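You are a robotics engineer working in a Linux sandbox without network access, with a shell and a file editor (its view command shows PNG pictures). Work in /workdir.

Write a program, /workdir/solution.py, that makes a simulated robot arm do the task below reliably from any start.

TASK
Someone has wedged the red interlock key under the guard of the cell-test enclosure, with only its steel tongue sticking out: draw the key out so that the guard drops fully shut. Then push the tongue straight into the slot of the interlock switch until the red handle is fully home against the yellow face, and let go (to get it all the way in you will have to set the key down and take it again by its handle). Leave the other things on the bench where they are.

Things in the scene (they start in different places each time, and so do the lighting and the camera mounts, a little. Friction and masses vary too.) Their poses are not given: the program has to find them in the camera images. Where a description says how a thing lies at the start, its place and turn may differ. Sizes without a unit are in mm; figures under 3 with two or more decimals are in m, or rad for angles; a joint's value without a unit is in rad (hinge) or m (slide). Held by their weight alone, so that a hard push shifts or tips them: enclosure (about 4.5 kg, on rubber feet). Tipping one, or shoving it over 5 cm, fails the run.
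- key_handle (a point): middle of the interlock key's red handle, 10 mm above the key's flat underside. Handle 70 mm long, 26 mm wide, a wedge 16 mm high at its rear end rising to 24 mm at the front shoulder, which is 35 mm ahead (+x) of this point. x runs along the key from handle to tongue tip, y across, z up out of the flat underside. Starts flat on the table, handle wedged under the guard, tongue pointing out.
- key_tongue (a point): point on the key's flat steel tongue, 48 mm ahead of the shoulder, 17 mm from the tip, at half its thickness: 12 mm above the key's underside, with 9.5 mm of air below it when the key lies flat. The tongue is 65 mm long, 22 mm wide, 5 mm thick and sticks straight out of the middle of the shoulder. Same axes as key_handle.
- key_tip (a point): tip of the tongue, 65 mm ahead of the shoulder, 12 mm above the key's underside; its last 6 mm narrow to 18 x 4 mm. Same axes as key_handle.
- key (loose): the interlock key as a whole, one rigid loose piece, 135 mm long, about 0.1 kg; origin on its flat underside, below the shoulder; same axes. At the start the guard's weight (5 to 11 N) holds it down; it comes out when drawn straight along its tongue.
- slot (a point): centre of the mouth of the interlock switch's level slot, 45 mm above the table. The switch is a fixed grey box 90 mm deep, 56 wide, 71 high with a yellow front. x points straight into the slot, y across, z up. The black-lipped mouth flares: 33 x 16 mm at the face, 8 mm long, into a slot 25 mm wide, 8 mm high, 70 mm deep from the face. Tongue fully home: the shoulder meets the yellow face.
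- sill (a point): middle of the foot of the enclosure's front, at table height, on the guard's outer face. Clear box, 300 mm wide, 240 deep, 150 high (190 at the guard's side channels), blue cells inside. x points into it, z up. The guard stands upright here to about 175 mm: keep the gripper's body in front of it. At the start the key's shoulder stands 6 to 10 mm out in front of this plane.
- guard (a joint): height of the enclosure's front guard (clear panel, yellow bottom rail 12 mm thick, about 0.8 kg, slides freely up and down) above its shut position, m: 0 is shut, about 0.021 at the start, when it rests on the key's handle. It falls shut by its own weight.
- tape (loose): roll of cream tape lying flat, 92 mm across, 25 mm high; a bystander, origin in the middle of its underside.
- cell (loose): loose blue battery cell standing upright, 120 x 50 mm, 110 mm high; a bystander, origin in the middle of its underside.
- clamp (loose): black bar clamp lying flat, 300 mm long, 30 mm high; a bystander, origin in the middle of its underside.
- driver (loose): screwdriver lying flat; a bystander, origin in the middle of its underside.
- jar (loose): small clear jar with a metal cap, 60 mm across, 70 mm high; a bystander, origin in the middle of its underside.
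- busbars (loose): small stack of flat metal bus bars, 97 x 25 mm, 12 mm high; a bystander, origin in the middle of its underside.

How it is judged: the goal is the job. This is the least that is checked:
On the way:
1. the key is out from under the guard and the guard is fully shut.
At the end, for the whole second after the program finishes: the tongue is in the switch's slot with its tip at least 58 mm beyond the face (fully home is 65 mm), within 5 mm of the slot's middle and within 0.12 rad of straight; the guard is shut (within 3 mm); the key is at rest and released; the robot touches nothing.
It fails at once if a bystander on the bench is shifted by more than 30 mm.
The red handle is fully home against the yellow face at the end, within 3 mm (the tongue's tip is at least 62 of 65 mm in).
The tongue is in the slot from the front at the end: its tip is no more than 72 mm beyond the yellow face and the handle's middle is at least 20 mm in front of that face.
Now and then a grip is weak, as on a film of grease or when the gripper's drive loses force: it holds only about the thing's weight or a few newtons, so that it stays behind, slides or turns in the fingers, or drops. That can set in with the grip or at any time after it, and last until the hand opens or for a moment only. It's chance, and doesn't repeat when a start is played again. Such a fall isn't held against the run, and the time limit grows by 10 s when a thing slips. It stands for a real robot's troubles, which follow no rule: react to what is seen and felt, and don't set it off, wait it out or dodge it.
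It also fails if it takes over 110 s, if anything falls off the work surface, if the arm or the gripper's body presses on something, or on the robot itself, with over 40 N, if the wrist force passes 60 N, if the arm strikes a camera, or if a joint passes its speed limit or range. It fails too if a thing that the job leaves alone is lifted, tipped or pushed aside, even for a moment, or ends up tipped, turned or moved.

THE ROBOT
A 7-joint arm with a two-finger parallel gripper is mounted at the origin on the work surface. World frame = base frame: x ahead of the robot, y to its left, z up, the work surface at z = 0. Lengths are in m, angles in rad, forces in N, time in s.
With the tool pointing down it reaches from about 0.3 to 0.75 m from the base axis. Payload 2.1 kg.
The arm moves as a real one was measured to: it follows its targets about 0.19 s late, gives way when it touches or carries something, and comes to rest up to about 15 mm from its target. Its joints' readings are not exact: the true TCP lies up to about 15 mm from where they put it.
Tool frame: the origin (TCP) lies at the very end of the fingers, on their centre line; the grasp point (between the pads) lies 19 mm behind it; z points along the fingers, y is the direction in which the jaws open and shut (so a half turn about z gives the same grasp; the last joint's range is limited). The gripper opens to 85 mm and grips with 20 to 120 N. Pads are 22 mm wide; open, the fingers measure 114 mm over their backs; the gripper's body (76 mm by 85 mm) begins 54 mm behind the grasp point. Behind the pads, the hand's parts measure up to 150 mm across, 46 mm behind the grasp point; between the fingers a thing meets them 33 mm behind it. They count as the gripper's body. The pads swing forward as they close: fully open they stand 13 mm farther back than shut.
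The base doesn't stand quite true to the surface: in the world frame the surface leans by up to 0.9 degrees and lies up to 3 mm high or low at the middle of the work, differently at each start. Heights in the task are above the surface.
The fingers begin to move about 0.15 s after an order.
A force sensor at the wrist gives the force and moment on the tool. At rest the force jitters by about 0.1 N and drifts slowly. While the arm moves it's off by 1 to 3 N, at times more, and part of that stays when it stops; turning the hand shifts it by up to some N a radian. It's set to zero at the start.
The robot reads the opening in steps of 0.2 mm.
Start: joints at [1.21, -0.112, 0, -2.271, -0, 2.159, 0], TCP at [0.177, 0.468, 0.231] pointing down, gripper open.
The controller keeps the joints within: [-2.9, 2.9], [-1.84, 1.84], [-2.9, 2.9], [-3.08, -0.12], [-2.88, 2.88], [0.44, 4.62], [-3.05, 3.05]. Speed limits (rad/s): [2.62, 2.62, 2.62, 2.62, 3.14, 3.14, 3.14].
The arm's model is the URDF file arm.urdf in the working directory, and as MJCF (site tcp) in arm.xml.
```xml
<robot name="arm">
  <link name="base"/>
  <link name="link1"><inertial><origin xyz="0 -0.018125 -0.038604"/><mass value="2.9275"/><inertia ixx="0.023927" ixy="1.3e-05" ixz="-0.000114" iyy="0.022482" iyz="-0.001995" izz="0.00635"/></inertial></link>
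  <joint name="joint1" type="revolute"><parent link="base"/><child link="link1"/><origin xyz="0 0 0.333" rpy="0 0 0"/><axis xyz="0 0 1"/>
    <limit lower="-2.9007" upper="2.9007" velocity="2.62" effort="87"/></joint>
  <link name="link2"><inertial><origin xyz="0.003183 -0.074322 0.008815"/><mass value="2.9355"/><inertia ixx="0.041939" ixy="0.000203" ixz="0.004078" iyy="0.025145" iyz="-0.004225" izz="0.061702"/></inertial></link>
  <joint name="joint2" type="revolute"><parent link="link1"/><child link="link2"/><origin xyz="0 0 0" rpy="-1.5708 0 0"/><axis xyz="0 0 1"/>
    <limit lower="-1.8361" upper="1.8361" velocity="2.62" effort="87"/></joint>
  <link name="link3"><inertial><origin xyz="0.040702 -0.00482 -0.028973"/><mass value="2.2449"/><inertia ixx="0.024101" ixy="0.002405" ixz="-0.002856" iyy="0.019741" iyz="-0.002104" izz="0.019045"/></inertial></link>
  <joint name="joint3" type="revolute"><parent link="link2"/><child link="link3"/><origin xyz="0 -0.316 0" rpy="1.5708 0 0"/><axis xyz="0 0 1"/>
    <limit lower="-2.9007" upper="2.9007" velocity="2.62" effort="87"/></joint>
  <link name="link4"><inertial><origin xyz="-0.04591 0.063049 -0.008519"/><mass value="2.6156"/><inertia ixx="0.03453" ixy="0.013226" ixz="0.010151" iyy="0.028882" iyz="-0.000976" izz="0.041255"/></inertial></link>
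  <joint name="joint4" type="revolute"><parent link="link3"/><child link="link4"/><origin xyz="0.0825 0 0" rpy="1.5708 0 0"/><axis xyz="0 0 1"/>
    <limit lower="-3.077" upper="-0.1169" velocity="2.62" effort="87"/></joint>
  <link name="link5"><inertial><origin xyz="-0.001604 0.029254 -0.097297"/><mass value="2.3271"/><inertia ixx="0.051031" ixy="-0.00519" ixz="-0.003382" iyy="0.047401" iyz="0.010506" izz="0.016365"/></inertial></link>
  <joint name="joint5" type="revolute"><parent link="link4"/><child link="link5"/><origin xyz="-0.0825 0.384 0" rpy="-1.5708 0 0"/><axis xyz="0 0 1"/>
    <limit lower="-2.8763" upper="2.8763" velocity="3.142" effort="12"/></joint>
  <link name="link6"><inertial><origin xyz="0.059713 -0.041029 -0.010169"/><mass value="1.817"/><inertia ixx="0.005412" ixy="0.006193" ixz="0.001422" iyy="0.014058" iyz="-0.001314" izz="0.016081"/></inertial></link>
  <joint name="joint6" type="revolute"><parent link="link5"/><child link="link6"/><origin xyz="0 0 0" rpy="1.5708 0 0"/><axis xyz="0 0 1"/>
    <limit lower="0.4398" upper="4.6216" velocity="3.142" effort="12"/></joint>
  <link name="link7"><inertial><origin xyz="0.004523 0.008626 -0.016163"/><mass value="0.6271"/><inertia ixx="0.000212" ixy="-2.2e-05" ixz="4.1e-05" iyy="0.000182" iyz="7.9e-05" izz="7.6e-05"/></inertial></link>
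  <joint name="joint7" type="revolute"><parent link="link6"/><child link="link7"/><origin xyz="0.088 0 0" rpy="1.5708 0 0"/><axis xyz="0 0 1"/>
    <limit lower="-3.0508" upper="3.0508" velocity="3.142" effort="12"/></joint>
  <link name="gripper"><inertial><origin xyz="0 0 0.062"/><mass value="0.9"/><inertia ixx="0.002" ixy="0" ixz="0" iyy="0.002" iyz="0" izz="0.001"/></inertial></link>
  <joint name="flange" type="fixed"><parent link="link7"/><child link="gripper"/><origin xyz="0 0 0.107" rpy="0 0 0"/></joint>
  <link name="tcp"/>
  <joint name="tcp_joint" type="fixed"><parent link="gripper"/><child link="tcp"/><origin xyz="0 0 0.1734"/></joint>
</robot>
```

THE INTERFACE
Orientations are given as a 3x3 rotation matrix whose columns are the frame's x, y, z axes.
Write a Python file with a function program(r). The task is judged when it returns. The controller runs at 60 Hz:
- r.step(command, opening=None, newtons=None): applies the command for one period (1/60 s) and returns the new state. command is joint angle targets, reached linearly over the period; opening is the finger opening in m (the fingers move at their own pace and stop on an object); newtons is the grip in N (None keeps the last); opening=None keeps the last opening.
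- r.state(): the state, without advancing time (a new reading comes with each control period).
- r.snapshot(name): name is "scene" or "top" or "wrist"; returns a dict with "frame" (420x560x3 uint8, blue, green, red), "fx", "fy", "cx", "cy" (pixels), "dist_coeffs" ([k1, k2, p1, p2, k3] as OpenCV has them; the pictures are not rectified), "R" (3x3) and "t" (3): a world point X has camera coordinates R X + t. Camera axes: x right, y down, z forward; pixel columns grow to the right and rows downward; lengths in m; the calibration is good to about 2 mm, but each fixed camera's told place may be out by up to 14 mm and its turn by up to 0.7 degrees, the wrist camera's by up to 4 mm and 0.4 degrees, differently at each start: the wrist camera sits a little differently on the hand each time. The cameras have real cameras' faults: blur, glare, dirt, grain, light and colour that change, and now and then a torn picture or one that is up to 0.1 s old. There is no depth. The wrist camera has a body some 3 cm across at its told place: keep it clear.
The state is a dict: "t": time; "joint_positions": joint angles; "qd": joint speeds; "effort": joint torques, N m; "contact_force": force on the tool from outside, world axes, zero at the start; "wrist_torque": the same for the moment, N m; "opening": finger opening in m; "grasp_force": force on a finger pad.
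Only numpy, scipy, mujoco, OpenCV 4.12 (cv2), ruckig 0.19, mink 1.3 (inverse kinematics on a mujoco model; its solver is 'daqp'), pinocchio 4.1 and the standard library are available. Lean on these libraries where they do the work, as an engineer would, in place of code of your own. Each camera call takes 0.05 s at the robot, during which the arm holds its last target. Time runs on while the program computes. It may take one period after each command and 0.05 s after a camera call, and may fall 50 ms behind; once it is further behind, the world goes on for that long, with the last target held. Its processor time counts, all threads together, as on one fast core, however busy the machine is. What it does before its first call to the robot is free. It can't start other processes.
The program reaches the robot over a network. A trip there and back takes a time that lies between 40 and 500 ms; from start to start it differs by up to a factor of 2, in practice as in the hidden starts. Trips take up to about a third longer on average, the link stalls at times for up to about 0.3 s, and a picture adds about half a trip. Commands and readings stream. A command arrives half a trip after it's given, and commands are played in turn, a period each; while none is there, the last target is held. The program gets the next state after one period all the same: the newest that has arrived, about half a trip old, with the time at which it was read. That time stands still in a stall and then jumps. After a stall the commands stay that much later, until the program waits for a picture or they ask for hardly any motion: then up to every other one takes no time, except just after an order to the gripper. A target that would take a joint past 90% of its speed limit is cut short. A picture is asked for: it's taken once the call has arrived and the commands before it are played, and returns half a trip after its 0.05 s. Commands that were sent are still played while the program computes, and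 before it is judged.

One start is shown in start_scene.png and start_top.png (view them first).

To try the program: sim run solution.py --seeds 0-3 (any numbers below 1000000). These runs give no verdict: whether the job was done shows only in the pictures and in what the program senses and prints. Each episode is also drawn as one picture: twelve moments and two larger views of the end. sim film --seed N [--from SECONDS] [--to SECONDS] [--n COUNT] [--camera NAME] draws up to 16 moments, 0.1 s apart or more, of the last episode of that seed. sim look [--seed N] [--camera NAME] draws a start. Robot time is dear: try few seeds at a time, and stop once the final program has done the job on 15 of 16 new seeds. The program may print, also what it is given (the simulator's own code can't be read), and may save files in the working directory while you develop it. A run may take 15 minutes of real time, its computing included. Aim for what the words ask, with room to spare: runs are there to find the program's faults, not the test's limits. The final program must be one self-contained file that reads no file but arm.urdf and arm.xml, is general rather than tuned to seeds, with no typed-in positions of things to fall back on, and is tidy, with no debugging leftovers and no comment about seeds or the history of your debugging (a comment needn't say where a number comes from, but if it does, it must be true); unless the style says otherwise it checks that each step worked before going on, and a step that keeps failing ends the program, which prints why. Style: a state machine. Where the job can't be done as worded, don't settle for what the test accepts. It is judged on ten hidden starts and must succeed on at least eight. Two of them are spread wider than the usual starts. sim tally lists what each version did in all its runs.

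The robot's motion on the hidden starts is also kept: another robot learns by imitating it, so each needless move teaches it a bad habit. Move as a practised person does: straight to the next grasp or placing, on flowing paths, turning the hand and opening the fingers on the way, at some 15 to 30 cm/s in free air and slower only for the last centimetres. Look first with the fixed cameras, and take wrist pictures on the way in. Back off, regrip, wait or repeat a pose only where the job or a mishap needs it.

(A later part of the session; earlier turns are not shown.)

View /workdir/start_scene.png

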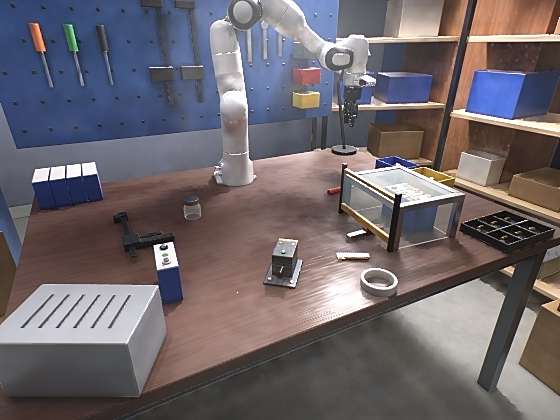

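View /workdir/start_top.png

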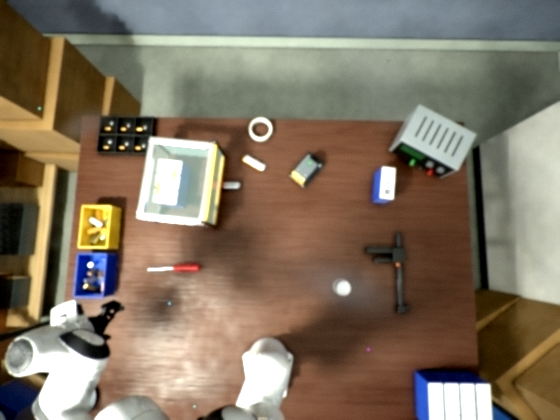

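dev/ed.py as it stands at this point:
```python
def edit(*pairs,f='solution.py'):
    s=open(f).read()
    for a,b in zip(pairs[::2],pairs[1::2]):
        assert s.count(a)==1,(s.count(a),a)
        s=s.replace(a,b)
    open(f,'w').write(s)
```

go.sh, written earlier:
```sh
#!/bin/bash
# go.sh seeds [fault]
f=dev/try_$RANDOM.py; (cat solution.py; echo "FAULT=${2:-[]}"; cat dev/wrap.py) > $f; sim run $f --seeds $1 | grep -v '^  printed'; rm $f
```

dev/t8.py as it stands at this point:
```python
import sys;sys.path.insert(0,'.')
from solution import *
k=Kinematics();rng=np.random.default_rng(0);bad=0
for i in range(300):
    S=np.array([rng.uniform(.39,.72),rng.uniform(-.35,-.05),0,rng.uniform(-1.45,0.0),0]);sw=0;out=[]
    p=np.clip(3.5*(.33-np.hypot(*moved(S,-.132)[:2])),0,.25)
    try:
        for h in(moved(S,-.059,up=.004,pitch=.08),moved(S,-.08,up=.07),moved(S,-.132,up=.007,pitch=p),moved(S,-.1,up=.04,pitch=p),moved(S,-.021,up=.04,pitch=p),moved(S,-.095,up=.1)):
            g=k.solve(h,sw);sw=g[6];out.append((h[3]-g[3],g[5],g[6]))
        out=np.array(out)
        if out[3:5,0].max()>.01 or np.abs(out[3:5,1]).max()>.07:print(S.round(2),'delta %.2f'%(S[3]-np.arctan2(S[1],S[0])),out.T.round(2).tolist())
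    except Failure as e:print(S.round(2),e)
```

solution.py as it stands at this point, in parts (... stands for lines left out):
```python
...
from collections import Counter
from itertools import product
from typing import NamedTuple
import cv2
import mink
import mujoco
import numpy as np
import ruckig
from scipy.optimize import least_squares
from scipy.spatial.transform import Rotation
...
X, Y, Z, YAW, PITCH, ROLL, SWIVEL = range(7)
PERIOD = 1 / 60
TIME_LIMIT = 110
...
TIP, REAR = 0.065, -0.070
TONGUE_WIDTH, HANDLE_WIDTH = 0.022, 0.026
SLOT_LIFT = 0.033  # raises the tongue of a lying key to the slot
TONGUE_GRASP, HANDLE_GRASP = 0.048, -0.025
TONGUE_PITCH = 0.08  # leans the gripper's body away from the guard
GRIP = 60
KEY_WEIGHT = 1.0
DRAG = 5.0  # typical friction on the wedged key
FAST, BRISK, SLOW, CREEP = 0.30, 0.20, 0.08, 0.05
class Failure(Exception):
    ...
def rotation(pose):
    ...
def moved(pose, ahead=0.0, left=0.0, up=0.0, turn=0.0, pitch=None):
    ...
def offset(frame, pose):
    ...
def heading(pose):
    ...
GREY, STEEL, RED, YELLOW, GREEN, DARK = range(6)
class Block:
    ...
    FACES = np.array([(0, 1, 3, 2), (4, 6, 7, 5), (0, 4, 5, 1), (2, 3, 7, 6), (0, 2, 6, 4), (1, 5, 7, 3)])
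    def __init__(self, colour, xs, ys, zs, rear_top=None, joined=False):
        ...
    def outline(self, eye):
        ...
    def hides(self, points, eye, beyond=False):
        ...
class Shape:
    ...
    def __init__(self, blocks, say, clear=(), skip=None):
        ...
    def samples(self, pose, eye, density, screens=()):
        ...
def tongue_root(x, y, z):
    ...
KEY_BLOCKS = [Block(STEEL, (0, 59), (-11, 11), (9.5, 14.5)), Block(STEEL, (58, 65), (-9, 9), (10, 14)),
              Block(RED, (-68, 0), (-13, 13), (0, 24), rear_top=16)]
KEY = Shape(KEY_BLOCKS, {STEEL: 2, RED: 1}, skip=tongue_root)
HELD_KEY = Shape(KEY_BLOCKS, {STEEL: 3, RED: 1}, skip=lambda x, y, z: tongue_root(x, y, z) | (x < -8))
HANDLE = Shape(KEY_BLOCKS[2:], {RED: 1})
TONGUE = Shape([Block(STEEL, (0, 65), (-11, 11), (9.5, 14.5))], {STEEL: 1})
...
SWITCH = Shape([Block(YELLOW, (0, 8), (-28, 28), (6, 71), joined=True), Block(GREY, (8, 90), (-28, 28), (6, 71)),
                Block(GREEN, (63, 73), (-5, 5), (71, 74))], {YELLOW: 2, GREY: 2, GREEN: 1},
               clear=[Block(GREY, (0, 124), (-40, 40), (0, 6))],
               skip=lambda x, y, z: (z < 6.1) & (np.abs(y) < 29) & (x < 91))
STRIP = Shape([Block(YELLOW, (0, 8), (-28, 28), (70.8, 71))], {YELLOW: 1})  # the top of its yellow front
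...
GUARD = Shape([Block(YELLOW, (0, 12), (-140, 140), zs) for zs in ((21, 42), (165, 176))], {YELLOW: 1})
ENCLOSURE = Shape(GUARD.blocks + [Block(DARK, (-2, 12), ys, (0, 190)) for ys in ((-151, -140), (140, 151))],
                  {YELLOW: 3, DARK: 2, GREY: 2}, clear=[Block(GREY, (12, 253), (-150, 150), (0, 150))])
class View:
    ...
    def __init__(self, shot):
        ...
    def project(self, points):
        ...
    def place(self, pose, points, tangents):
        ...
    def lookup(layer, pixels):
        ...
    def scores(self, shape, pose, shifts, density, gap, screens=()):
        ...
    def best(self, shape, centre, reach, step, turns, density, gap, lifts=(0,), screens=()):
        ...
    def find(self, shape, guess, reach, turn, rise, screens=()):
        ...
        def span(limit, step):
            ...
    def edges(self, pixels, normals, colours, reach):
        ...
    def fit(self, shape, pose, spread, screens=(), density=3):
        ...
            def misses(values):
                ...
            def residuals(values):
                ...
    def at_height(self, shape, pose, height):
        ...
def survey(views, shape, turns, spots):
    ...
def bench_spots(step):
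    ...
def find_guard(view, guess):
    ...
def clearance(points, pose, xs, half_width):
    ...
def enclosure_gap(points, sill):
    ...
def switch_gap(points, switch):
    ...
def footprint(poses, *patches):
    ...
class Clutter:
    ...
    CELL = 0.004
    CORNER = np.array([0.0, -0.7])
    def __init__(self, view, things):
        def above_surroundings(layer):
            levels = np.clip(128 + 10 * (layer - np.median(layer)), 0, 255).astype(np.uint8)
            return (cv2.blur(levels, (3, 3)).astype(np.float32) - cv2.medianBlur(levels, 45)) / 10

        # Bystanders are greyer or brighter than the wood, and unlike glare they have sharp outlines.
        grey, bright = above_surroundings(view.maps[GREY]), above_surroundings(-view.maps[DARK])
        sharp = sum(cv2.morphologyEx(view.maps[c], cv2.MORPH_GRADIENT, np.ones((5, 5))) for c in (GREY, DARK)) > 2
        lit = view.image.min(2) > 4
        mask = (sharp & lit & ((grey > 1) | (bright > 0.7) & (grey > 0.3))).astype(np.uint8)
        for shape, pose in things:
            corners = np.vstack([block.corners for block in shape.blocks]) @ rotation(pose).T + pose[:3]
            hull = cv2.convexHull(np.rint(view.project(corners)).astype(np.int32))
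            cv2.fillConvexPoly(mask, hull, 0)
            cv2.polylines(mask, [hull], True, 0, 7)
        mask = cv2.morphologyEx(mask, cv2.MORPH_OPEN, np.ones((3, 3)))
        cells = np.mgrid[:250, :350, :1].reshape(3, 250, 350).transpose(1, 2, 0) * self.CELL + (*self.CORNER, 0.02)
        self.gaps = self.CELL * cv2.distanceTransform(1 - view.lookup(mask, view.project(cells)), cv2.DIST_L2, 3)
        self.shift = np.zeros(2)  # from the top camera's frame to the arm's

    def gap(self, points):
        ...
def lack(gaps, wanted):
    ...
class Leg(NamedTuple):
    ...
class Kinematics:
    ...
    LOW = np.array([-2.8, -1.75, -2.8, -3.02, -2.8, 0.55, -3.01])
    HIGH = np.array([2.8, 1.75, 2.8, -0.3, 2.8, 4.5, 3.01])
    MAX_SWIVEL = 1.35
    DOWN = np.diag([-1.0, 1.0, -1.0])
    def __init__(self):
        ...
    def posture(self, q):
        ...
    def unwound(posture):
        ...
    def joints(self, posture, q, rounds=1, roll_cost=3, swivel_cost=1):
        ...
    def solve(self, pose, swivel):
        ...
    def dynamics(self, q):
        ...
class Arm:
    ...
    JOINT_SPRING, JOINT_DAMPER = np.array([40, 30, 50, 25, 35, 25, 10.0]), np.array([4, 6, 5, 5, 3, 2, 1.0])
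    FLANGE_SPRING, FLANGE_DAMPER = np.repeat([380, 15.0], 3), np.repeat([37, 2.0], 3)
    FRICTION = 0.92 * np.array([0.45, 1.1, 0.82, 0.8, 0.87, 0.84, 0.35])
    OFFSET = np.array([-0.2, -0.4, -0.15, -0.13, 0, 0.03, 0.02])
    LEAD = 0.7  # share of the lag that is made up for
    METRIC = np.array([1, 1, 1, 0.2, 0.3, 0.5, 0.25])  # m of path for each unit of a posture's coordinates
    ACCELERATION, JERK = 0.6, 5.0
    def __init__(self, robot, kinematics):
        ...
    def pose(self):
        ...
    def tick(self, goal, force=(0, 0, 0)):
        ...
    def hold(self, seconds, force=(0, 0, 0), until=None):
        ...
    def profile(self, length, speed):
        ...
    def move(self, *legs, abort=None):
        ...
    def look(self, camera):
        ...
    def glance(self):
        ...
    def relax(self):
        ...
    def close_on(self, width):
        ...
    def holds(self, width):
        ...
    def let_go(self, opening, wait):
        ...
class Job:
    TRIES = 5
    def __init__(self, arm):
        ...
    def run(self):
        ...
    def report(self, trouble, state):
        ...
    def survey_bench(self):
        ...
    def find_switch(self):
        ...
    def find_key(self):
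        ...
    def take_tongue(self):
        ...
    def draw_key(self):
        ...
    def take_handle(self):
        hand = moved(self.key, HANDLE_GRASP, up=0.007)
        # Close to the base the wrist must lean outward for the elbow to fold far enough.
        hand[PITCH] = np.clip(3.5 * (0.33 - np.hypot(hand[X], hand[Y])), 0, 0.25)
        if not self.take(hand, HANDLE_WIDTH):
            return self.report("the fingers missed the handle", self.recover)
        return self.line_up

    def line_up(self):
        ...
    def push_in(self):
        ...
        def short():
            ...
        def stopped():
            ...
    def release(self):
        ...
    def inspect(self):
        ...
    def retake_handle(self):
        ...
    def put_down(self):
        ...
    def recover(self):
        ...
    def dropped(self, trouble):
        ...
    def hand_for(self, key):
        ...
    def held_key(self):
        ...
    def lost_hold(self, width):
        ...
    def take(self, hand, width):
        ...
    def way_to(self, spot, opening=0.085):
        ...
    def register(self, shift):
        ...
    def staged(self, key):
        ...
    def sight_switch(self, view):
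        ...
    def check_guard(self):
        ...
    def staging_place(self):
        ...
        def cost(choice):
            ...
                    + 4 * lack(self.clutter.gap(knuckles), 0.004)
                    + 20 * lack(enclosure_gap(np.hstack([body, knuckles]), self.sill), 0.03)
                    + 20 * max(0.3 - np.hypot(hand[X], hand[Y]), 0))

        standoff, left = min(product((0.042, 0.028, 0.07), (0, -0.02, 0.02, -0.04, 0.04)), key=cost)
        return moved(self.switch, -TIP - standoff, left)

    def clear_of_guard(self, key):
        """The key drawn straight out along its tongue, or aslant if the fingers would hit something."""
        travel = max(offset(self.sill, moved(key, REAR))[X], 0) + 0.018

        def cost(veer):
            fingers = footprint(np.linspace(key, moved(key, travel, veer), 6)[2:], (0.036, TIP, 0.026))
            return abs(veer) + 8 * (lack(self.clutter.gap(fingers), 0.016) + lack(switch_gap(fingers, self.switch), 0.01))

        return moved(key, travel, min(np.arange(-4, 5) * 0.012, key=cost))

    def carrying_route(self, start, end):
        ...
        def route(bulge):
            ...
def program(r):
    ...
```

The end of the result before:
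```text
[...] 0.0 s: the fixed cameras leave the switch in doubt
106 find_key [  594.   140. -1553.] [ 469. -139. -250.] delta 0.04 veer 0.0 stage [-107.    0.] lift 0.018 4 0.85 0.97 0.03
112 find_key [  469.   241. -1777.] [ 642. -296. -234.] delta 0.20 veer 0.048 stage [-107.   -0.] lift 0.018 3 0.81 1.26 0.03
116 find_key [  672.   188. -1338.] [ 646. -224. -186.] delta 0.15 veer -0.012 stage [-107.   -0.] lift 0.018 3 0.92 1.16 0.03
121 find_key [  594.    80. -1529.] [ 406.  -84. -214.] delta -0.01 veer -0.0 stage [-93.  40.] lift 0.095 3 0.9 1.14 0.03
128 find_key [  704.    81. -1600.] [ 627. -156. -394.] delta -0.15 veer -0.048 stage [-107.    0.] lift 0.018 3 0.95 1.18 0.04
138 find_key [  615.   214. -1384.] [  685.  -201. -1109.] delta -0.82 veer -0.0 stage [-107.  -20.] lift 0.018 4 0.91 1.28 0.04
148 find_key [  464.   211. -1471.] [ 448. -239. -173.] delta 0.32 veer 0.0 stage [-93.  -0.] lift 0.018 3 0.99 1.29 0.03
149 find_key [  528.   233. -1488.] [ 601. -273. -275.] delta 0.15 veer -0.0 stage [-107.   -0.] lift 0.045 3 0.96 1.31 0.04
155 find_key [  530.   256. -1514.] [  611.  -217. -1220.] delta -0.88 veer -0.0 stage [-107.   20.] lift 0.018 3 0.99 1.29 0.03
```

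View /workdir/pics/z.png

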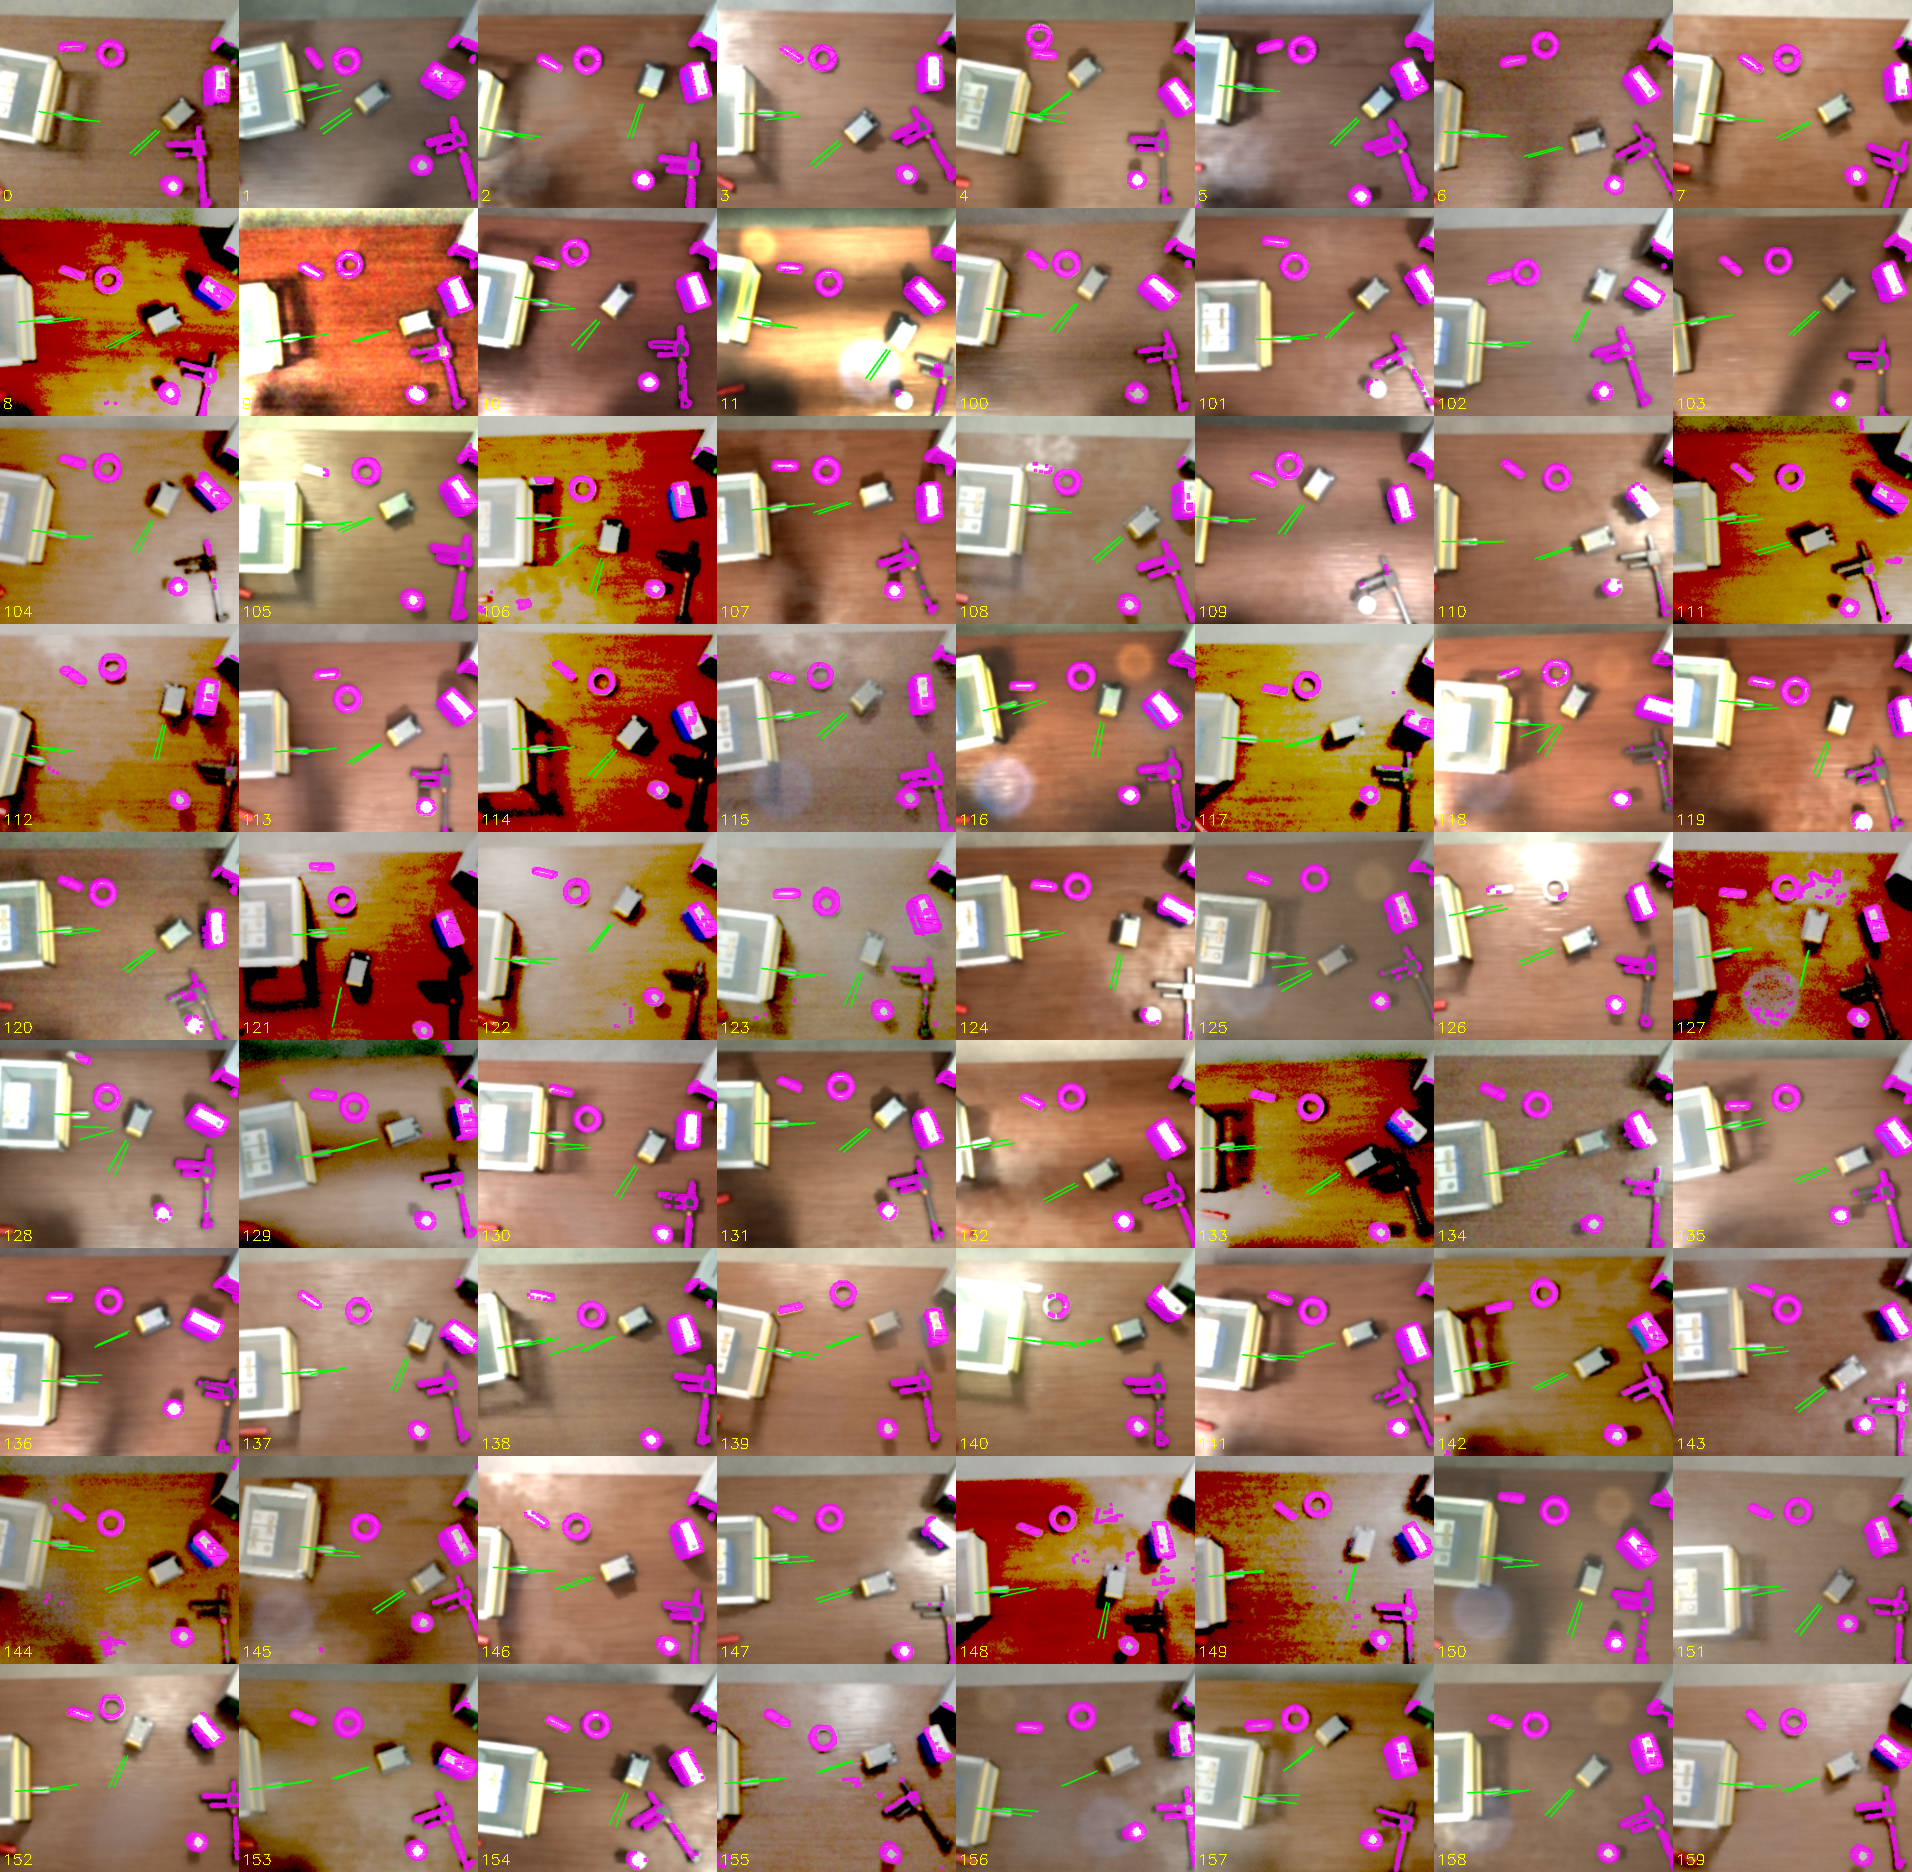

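```bash
cd /workdir; python - <<'E'
import sys;sys.path.insert(0,'dev')
from ed import edit
edit("view.image.min(2) > 4","view.image.min(2) > 12",
'''        hand = moved(self.key, HANDLE_GRASP, up=0.007)
        # Close to the base the wrist must lean outward for the elbow to fold far enough.
        hand[PITCH] = np.clip(3.5 * (0.33 - np.hypot(hand[X], hand[Y])), 0, 0.25)
        if not self.take(hand, HANDLE_WIDTH):
''','''        hand = moved(self.key, HANDLE_GRASP, up=0.007)
        hand[PITCH] = self.handle_pitch(hand)
        if not self.take(hand, HANDLE_WIDTH):
''',
'''    def clear_of_guard(self''','''    def handle_pitch(self, hand):
        """The least lean with which the hand can take the handle and push it home; it needs some near the base."""
        stops = [hand] + [moved(self.switch, HANDLE_GRASP - back, up=SLOT_LIFT + 0.007) for back in (TIP + 0.01, 0)]

        def shortfall(pitch):
            swivel, total = self.arm.goal[SWIVEL], 0.0
            for stop in stops:
                try:
                    posture = self.arm.kinematics.solve(moved(stop, pitch=pitch), swivel)
                except Failure:
                    return np.inf
                swivel, total = posture[SWIVEL], total + abs(offset(stop, posture)[YAW])
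            return total + max(0.32 - np.hypot(hand[X], hand[Y]) - 0.28 * pitch, 0)

        return next((pitch for pitch in (0, 0.08, 0.16) if shortfall(pitch) < 1e-6), 0.24)

    def clear_of_guard(self''')
E
cat > dev/t8.py <<'E'
import sys,time;sys.path.insert(0,'.')
from solution import *
from types import SimpleNamespace as NS
k=Kinematics();rng=np.random.default_rng(0);bad=0;C=Counter();T=[]
for i in range(600):
    S=np.array([rng.uniform(.39,.72),rng.uniform(-.35,-.05),0,rng.uniform(-1.45,0.0),0]);sw=0;out=[];p=0
    try:
        t=time.process_time()
        for n,h in enumerate((moved(S,-.059,up=.004,pitch=.08),moved(S,-.08,up=.07),moved(S,-.132,up=.007),moved(S,-.1,up=.04),moved(S,-.021,up=.04),moved(S,-.095,up=.09))):
            if n==2:j=Job(NS(goal=g,kinematics=k));j.switch=S;p=j.handle_pitch(h);C[p]+=1
            if n>=2:h[4]=p
            g=k.solve(h,sw);sw=g[6];out.append((h[3]-g[3],g[5],g[6]))
        out=np.array(out);T.append(time.process_time()-t)
        if out[3:5,0].max()>.01 or p>.1:print(S.round(2),p,'delta %.2f'%(S[3]-np.arctan2(S[1],S[0])),out.T.round(2).tolist())
    except Failure as e:print(S.round(2),e)
print(C,np.median(T),max(T))
E
python dev/t8.py
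dev/go.sh 1 "[('draw_key',0.25,3,0.026)]"; dev/go.sh 2 "[('draw_key',2.1,0.4,0.03),('push_in',1.0,3,0.0285)]";  dev/go.sh 4 "[('line_up',0.6,0.3,0.03)]"
```

```text
[ 0.4  -0.11  0.   -0.13  0.  ] 0.24 delta 0.14 [[0.0, 0.16, 0.12, 0.2, 0.0, 0.32], [-0.07, -0.09, -0.08, -0.08, -0.07, -0.07], [0.26, 0.18, 0.13, 0.08, 0.74, 0.27]]
[ 0.42 -0.16  0.   -0.11  0.  ] 0.24 delta 0.26 [[0.0, 0.32, 0.0, 0.0, 0.0, 0.4], [-0.06, -0.07, -0.04, -0.01, 0.0, -0.08], [0.6, 0.21, 1.08, 1.35, 1.35, 0.27]]
[ 0.41 -0.2   0.   -0.37  0.  ] 0.24 delta 0.08 [[0.0, 0.08, 0.0, 0.0, 0.0, 0.2], [-0.04, -0.09, -0.05, -0.04, 0.0, -0.09], [0.31, 0.26, 0.59, 1.09, 1.09, 0.66]]
[ 0.41 -0.12  0.   -0.26  0.  ] 0.16 delta 0.02 [[0.0, 0.04, 0.0, 0.0, 0.0, 0.16], [-0.04, -0.07, -0.06, -0.09, -0.04, -0.07], [0.2, 0.18, 0.18, 0.18, 0.45, 0.31]]
[ 0.39 -0.13  0.   -0.47  0.  ] 0.16 delta -0.14 [[0.0, 0.0, -0.0, 0.0, -0.0, 0.0], [-0.0, 0.0, -0.0, -0.0, -0.01, -0.0], [0.01, 0.01, -0.0, -0.01, 0.04, 0.04]]
[ 0.4  -0.05  0.   -0.26  0.  ] 0.24 delta -0.13 [[-0.0, 0.0, 0.0, 0.0, 0.0, 0.0], [-0.0, 0.0, -0.02, -0.02, -0.02, -0.03], [0.01, 0.01, 0.01, 0.01, 0.12, 0.12]]
[ 0.41 -0.15  0.   -0.29  0.  ] 0.24 delta 0.05 [[0.0, 0.04, 0.0, 0.04, 0.0, 0.16], [-0.04, -0.09, -0.07, -0.09, -0.01, -0.09], [0.24, 0.22, 0.42, 0.44, 0.62, 0.42]]
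[ 0.4  -0.18  0.   -0.21  0.  ] 0.24 delta 0.22 [[0.0, 0.28, 0.2, 0.28, 0.0, 0.36], [-0.07, -0.08, -0.08, -0.08, -0.03, -0.08], [0.49, 0.21, 0.36, 0.21, 0.89, 0.25]]
[ 0.42 -0.09  0.   -0.06  0.  ] 0.24 delta 0.15 [[0.0, 0.2, 0.08, 0.2, 0.0, 0.32], [-0.06, -0.08, -0.09, -0.08, -0.04, -0.07], [0.37, 0.22, 0.37, 0.21, 0.78, 0.28]]
[ 0.4  -0.13  0.   -0.3   0.  ] 0.16 delta 0.00 [[0.0, 0.0, 0.0, 0.0, 0.0, 0.12], [-0.03, -0.08, -0.06, -0.08, -0.05, -0.08], [0.16, 0.16, 0.16, 0.16, 0.4, 0.3]]
[ 0.41 -0.15  0.   -0.05  0.  ] 0.24 delta 0.31 [[0.0, 0.36, 0.0, 0.24, 0.0, 0.48], [-0.08, -0.09, -0.01, -0.09, -0.0, -0.07], [0.66, 0.18, 1.29, 1.35, 1.35, 0.05]]
[ 0.69 -0.35  0.   -0.03  0.  ] the hand can't reach the pose [ 0.669 -0.347  0.04  -0.027  0.24 ]
[ 0.42 -0.2   0.   -0.07  0.  ] 0.16 delta 0.38 [[0.0, 0.44, 0.0, 0.0, 0.0, 0.48], [-0.05, -0.07, -0.02, -0.09, 0.0, -0.09], [0.82, 0.1, 1.21, 1.37, 1.35, 0.05]]
[ 0.69 -0.32  0.   -0.04  0.  ] 0 delta 0.40 [[0.0, 0.0, 0.0, 0.0, 0.04, 0.0], [-0.07, -0.01, 0.0, 0.0, -0.01, -0.0], [1.11, 1.27, 1.27, 1.27, 1.31, 1.31]]
[ 0.39 -0.12  0.   -0.54  0.  ] 0.16 delta -0.24 [[-0.0, -0.0, 0.0, 0.0, 0.0, -0.0], [-0.0, 0.0, 0.0, -0.0, 0.0, -0.0], [0.0, 0.0, 0.0, 0.0, 0.0, 0.0]]
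Counter({0: 571, 0.08: 15, 0.24: 9, 0.16: 5}) 0.0191593000000001 0.6380114490000004
seed 1: ran (22.41 s, 1.12 s of it while the program computed)
  peaks (forces smoothed over 0.04 s; joint_speed as a share of its limit): {'wrist_N': 3.49, 'joint_speed': 0.29}
    [0.0 survey_bench] [1.1 find_key] key [ 0.668   0.1149  0.005  -1.3839 -0.006 ] 0.96
    [5.6 take_tongue] take [ 0.0008 -0.0004  0.0015  0.0002] 0.001 0.020091
    [7.6 draw_key] FAULT guard 0.84 0.002 0.73
    [11.0 find_key] key [ 0.5345  0.0017  0.0087 -1.1594 -0.0008] 0.22
    12.8 s: the key is not to be seen
    [12.8 find_key] key [ 0.5151  0.1382  0.0132 -0.8968 -0.0155] 0.25
    14.4 s: the key is not to be seen
    [14.4 find_key] key [ 0.5171  0.1634 -0.0116 -1.2524  0.0114] 0.44
    15.3 s: the key is not to be seen
    [15.3 find_key] key [ 0.5138  0.1725 -0.0093 -1.1247 -0.0064] 0.35
    16.2 s: the key is not to be seen
    [16.2 find_key] key [ 0.5219  0.1421  0.0205 -1.0697 -0.0029] 0.52
    17.1 s: the key is not to be seen
    [17.1 find_key] key [ 0.6098  0.1499 -0.0073  0.2898 -0.0109] 0.35
    18.0 s: the key is not to be seen
    [18.0 find_key] key [ 0.5216  0.155  -0.0063 -1.0648  0.0153] 0.38
    19.0 s: the key is not to be seen
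    [19.0 find_key] key [ 0.5191  0.1601 -0.0063 -1.0834  0.0259] 0.49
    19.8 s: the key is not to be seen
    [19.8 find_key] key [ 0.6112  0.1415  0.0025  0.2844 -0.0145] 0.35
    20.8 s: the key is not to be seen
    giving up: find_key keeps failing: the key is not to be seen
    data/run_23111517.pkl
seed 1 drawn, picture: /workdir/pics/film_23_1.png
1 run
seed 2: ran (34.33 s, 0.51 s of it while the program computed)
  peaks (forces smoothed over 0.04 s; joint_speed as a share of its limit): {'wrist_N': 18.0, 'joint_speed': 0.27}
    [0.0 survey_bench] [0.8 find_key] key [ 0.5556  0.134   0.0065 -1.8113  0.0034] 0.76
    [4.7 take_tongue] take [0.0004 0.0008 0.0012 0.0002] 0.001 0.01991
    [6.6 draw_key] FAULT 10.0 s: the tongue slipped out of the fingers
    [10.0 recover] [10.2 find_key] key [ 0.4834 -0.0787  0.0004 -1.1651  0.021 ] 0.93
    guard 0.84 0.017 0.84
    [13.1 take_tongue] take [-0.001   0.001   0.0008 -0.0002] 0.001 0.020091
    [15.2 draw_key] guard 0.84 0.017 0.85
    [17.5 find_key] key [ 0.4521 -0.2195  0.0034 -0.8224 -0.003 ] 0.94
    sight [-0.004  -0.0031 -0.002   0.0032] 1.0 dz 0.0011
    [19.0 take_handle] take [-0.0003  0.0005  0.0006  0.0006] -0.001 0.024978
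    [20.9 line_up] line_up [ 0.0012  0.0015 -0.0001  0.013 ] -0.0 0.0001 0.83
    [22.2 push_in] FAULT push 4 -0.0083 0.4 [ 0.0083  0.0014  0.004  -0.0005]
    [24.5 release] [26.0 inspect] inspect [-0.0299  0.0015 -0.0026  0.0025] -0.015 0.61
    26.6 s: the handle stands 30 mm short of home
    [26.6 retake_handle] take [-0.0006  0.001   0.0004  0.    ] -0.002 0.024073
    [28.3 push_in] push 4 0.0065 4.0 [-0.0065 -0.0004  0.0036  0.    ]
    push 10 0.0026 9.9 [-0.0026 -0.0005  0.0042 -0.0003]
    push 16 0.0024 13.3 [-0.0024 -0.0005  0.0044 -0.0002]
    [30.6 release] [32.1 inspect] inspect [-0.0004  0.0015 -0.0003 -0.0176] -0.019 1.0
    32.8 s: done, the guard is shut and the key is home
    data/run_23210241.pkl
seed 2 drawn, picture: /workdir/pics/film_24_2.png
1 run
seed 4: ran (27.0 s, 0.53 s of it while the program computed)
  peaks (forces smoothed over 0.04 s; joint_speed as a share of its limit): {'wrist_N': 6.17, 'joint_speed': 0.28}
    [0.0 survey_bench] [1.0 find_key] key [ 0.5579  0.0956  0.0032 -1.7808 -0.0023] 0.97
    [5.2 take_tongue] take [0.0001 0.0024 0.0019 0.0009] 0.002 0.020091
    [7.1 draw_key] guard 0.86 0.014 0.82
    [10.6 find_key] key [ 0.6164 -0.02    0.0065 -0.8326 -0.0083] 0.94
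    sight [0.0026 0.0012 0.0048 0.0728] 1.0 dz 0.0015
    [12.3 take_handle] take [-0.0008  0.0007  0.0014  0.0004] 0.001 0.024435000000000002
    [14.1 line_up] FAULT 15.5 s: the handle slipped out of the fingers
    [15.5 recover] [15.8 find_key] key [ 0.6404 -0.026   0.0073 -0.7408  0.0245] 0.96
    sight [ 0.0014 -0.0002  0.0016 -0.0021] 0.9 dz 0.0016
    [17.4 take_handle] take [ 0.0001 -0.0009  0.0005 -0.0026] 0.0 0.024435000000000002
    [19.6 line_up] line_up [-0.0018  0.0002 -0.0016  0.0077] -0.002 0.0015 0.89
    [20.9 push_in] push 4 0.0007 5.2 [-0.0007 -0.0021  0.0005 -0.0001]
    [23.3 release] [24.8 inspect] inspect [-0.0004 -0.0002 -0.0004  0.0026] -0.029 0.94
    25.4 s: done, the guard is shut and the key is home
    data/run_23268676.pkl
seed 4 drawn, picture: /workdir/pics/film_25_4.png
1 run
```

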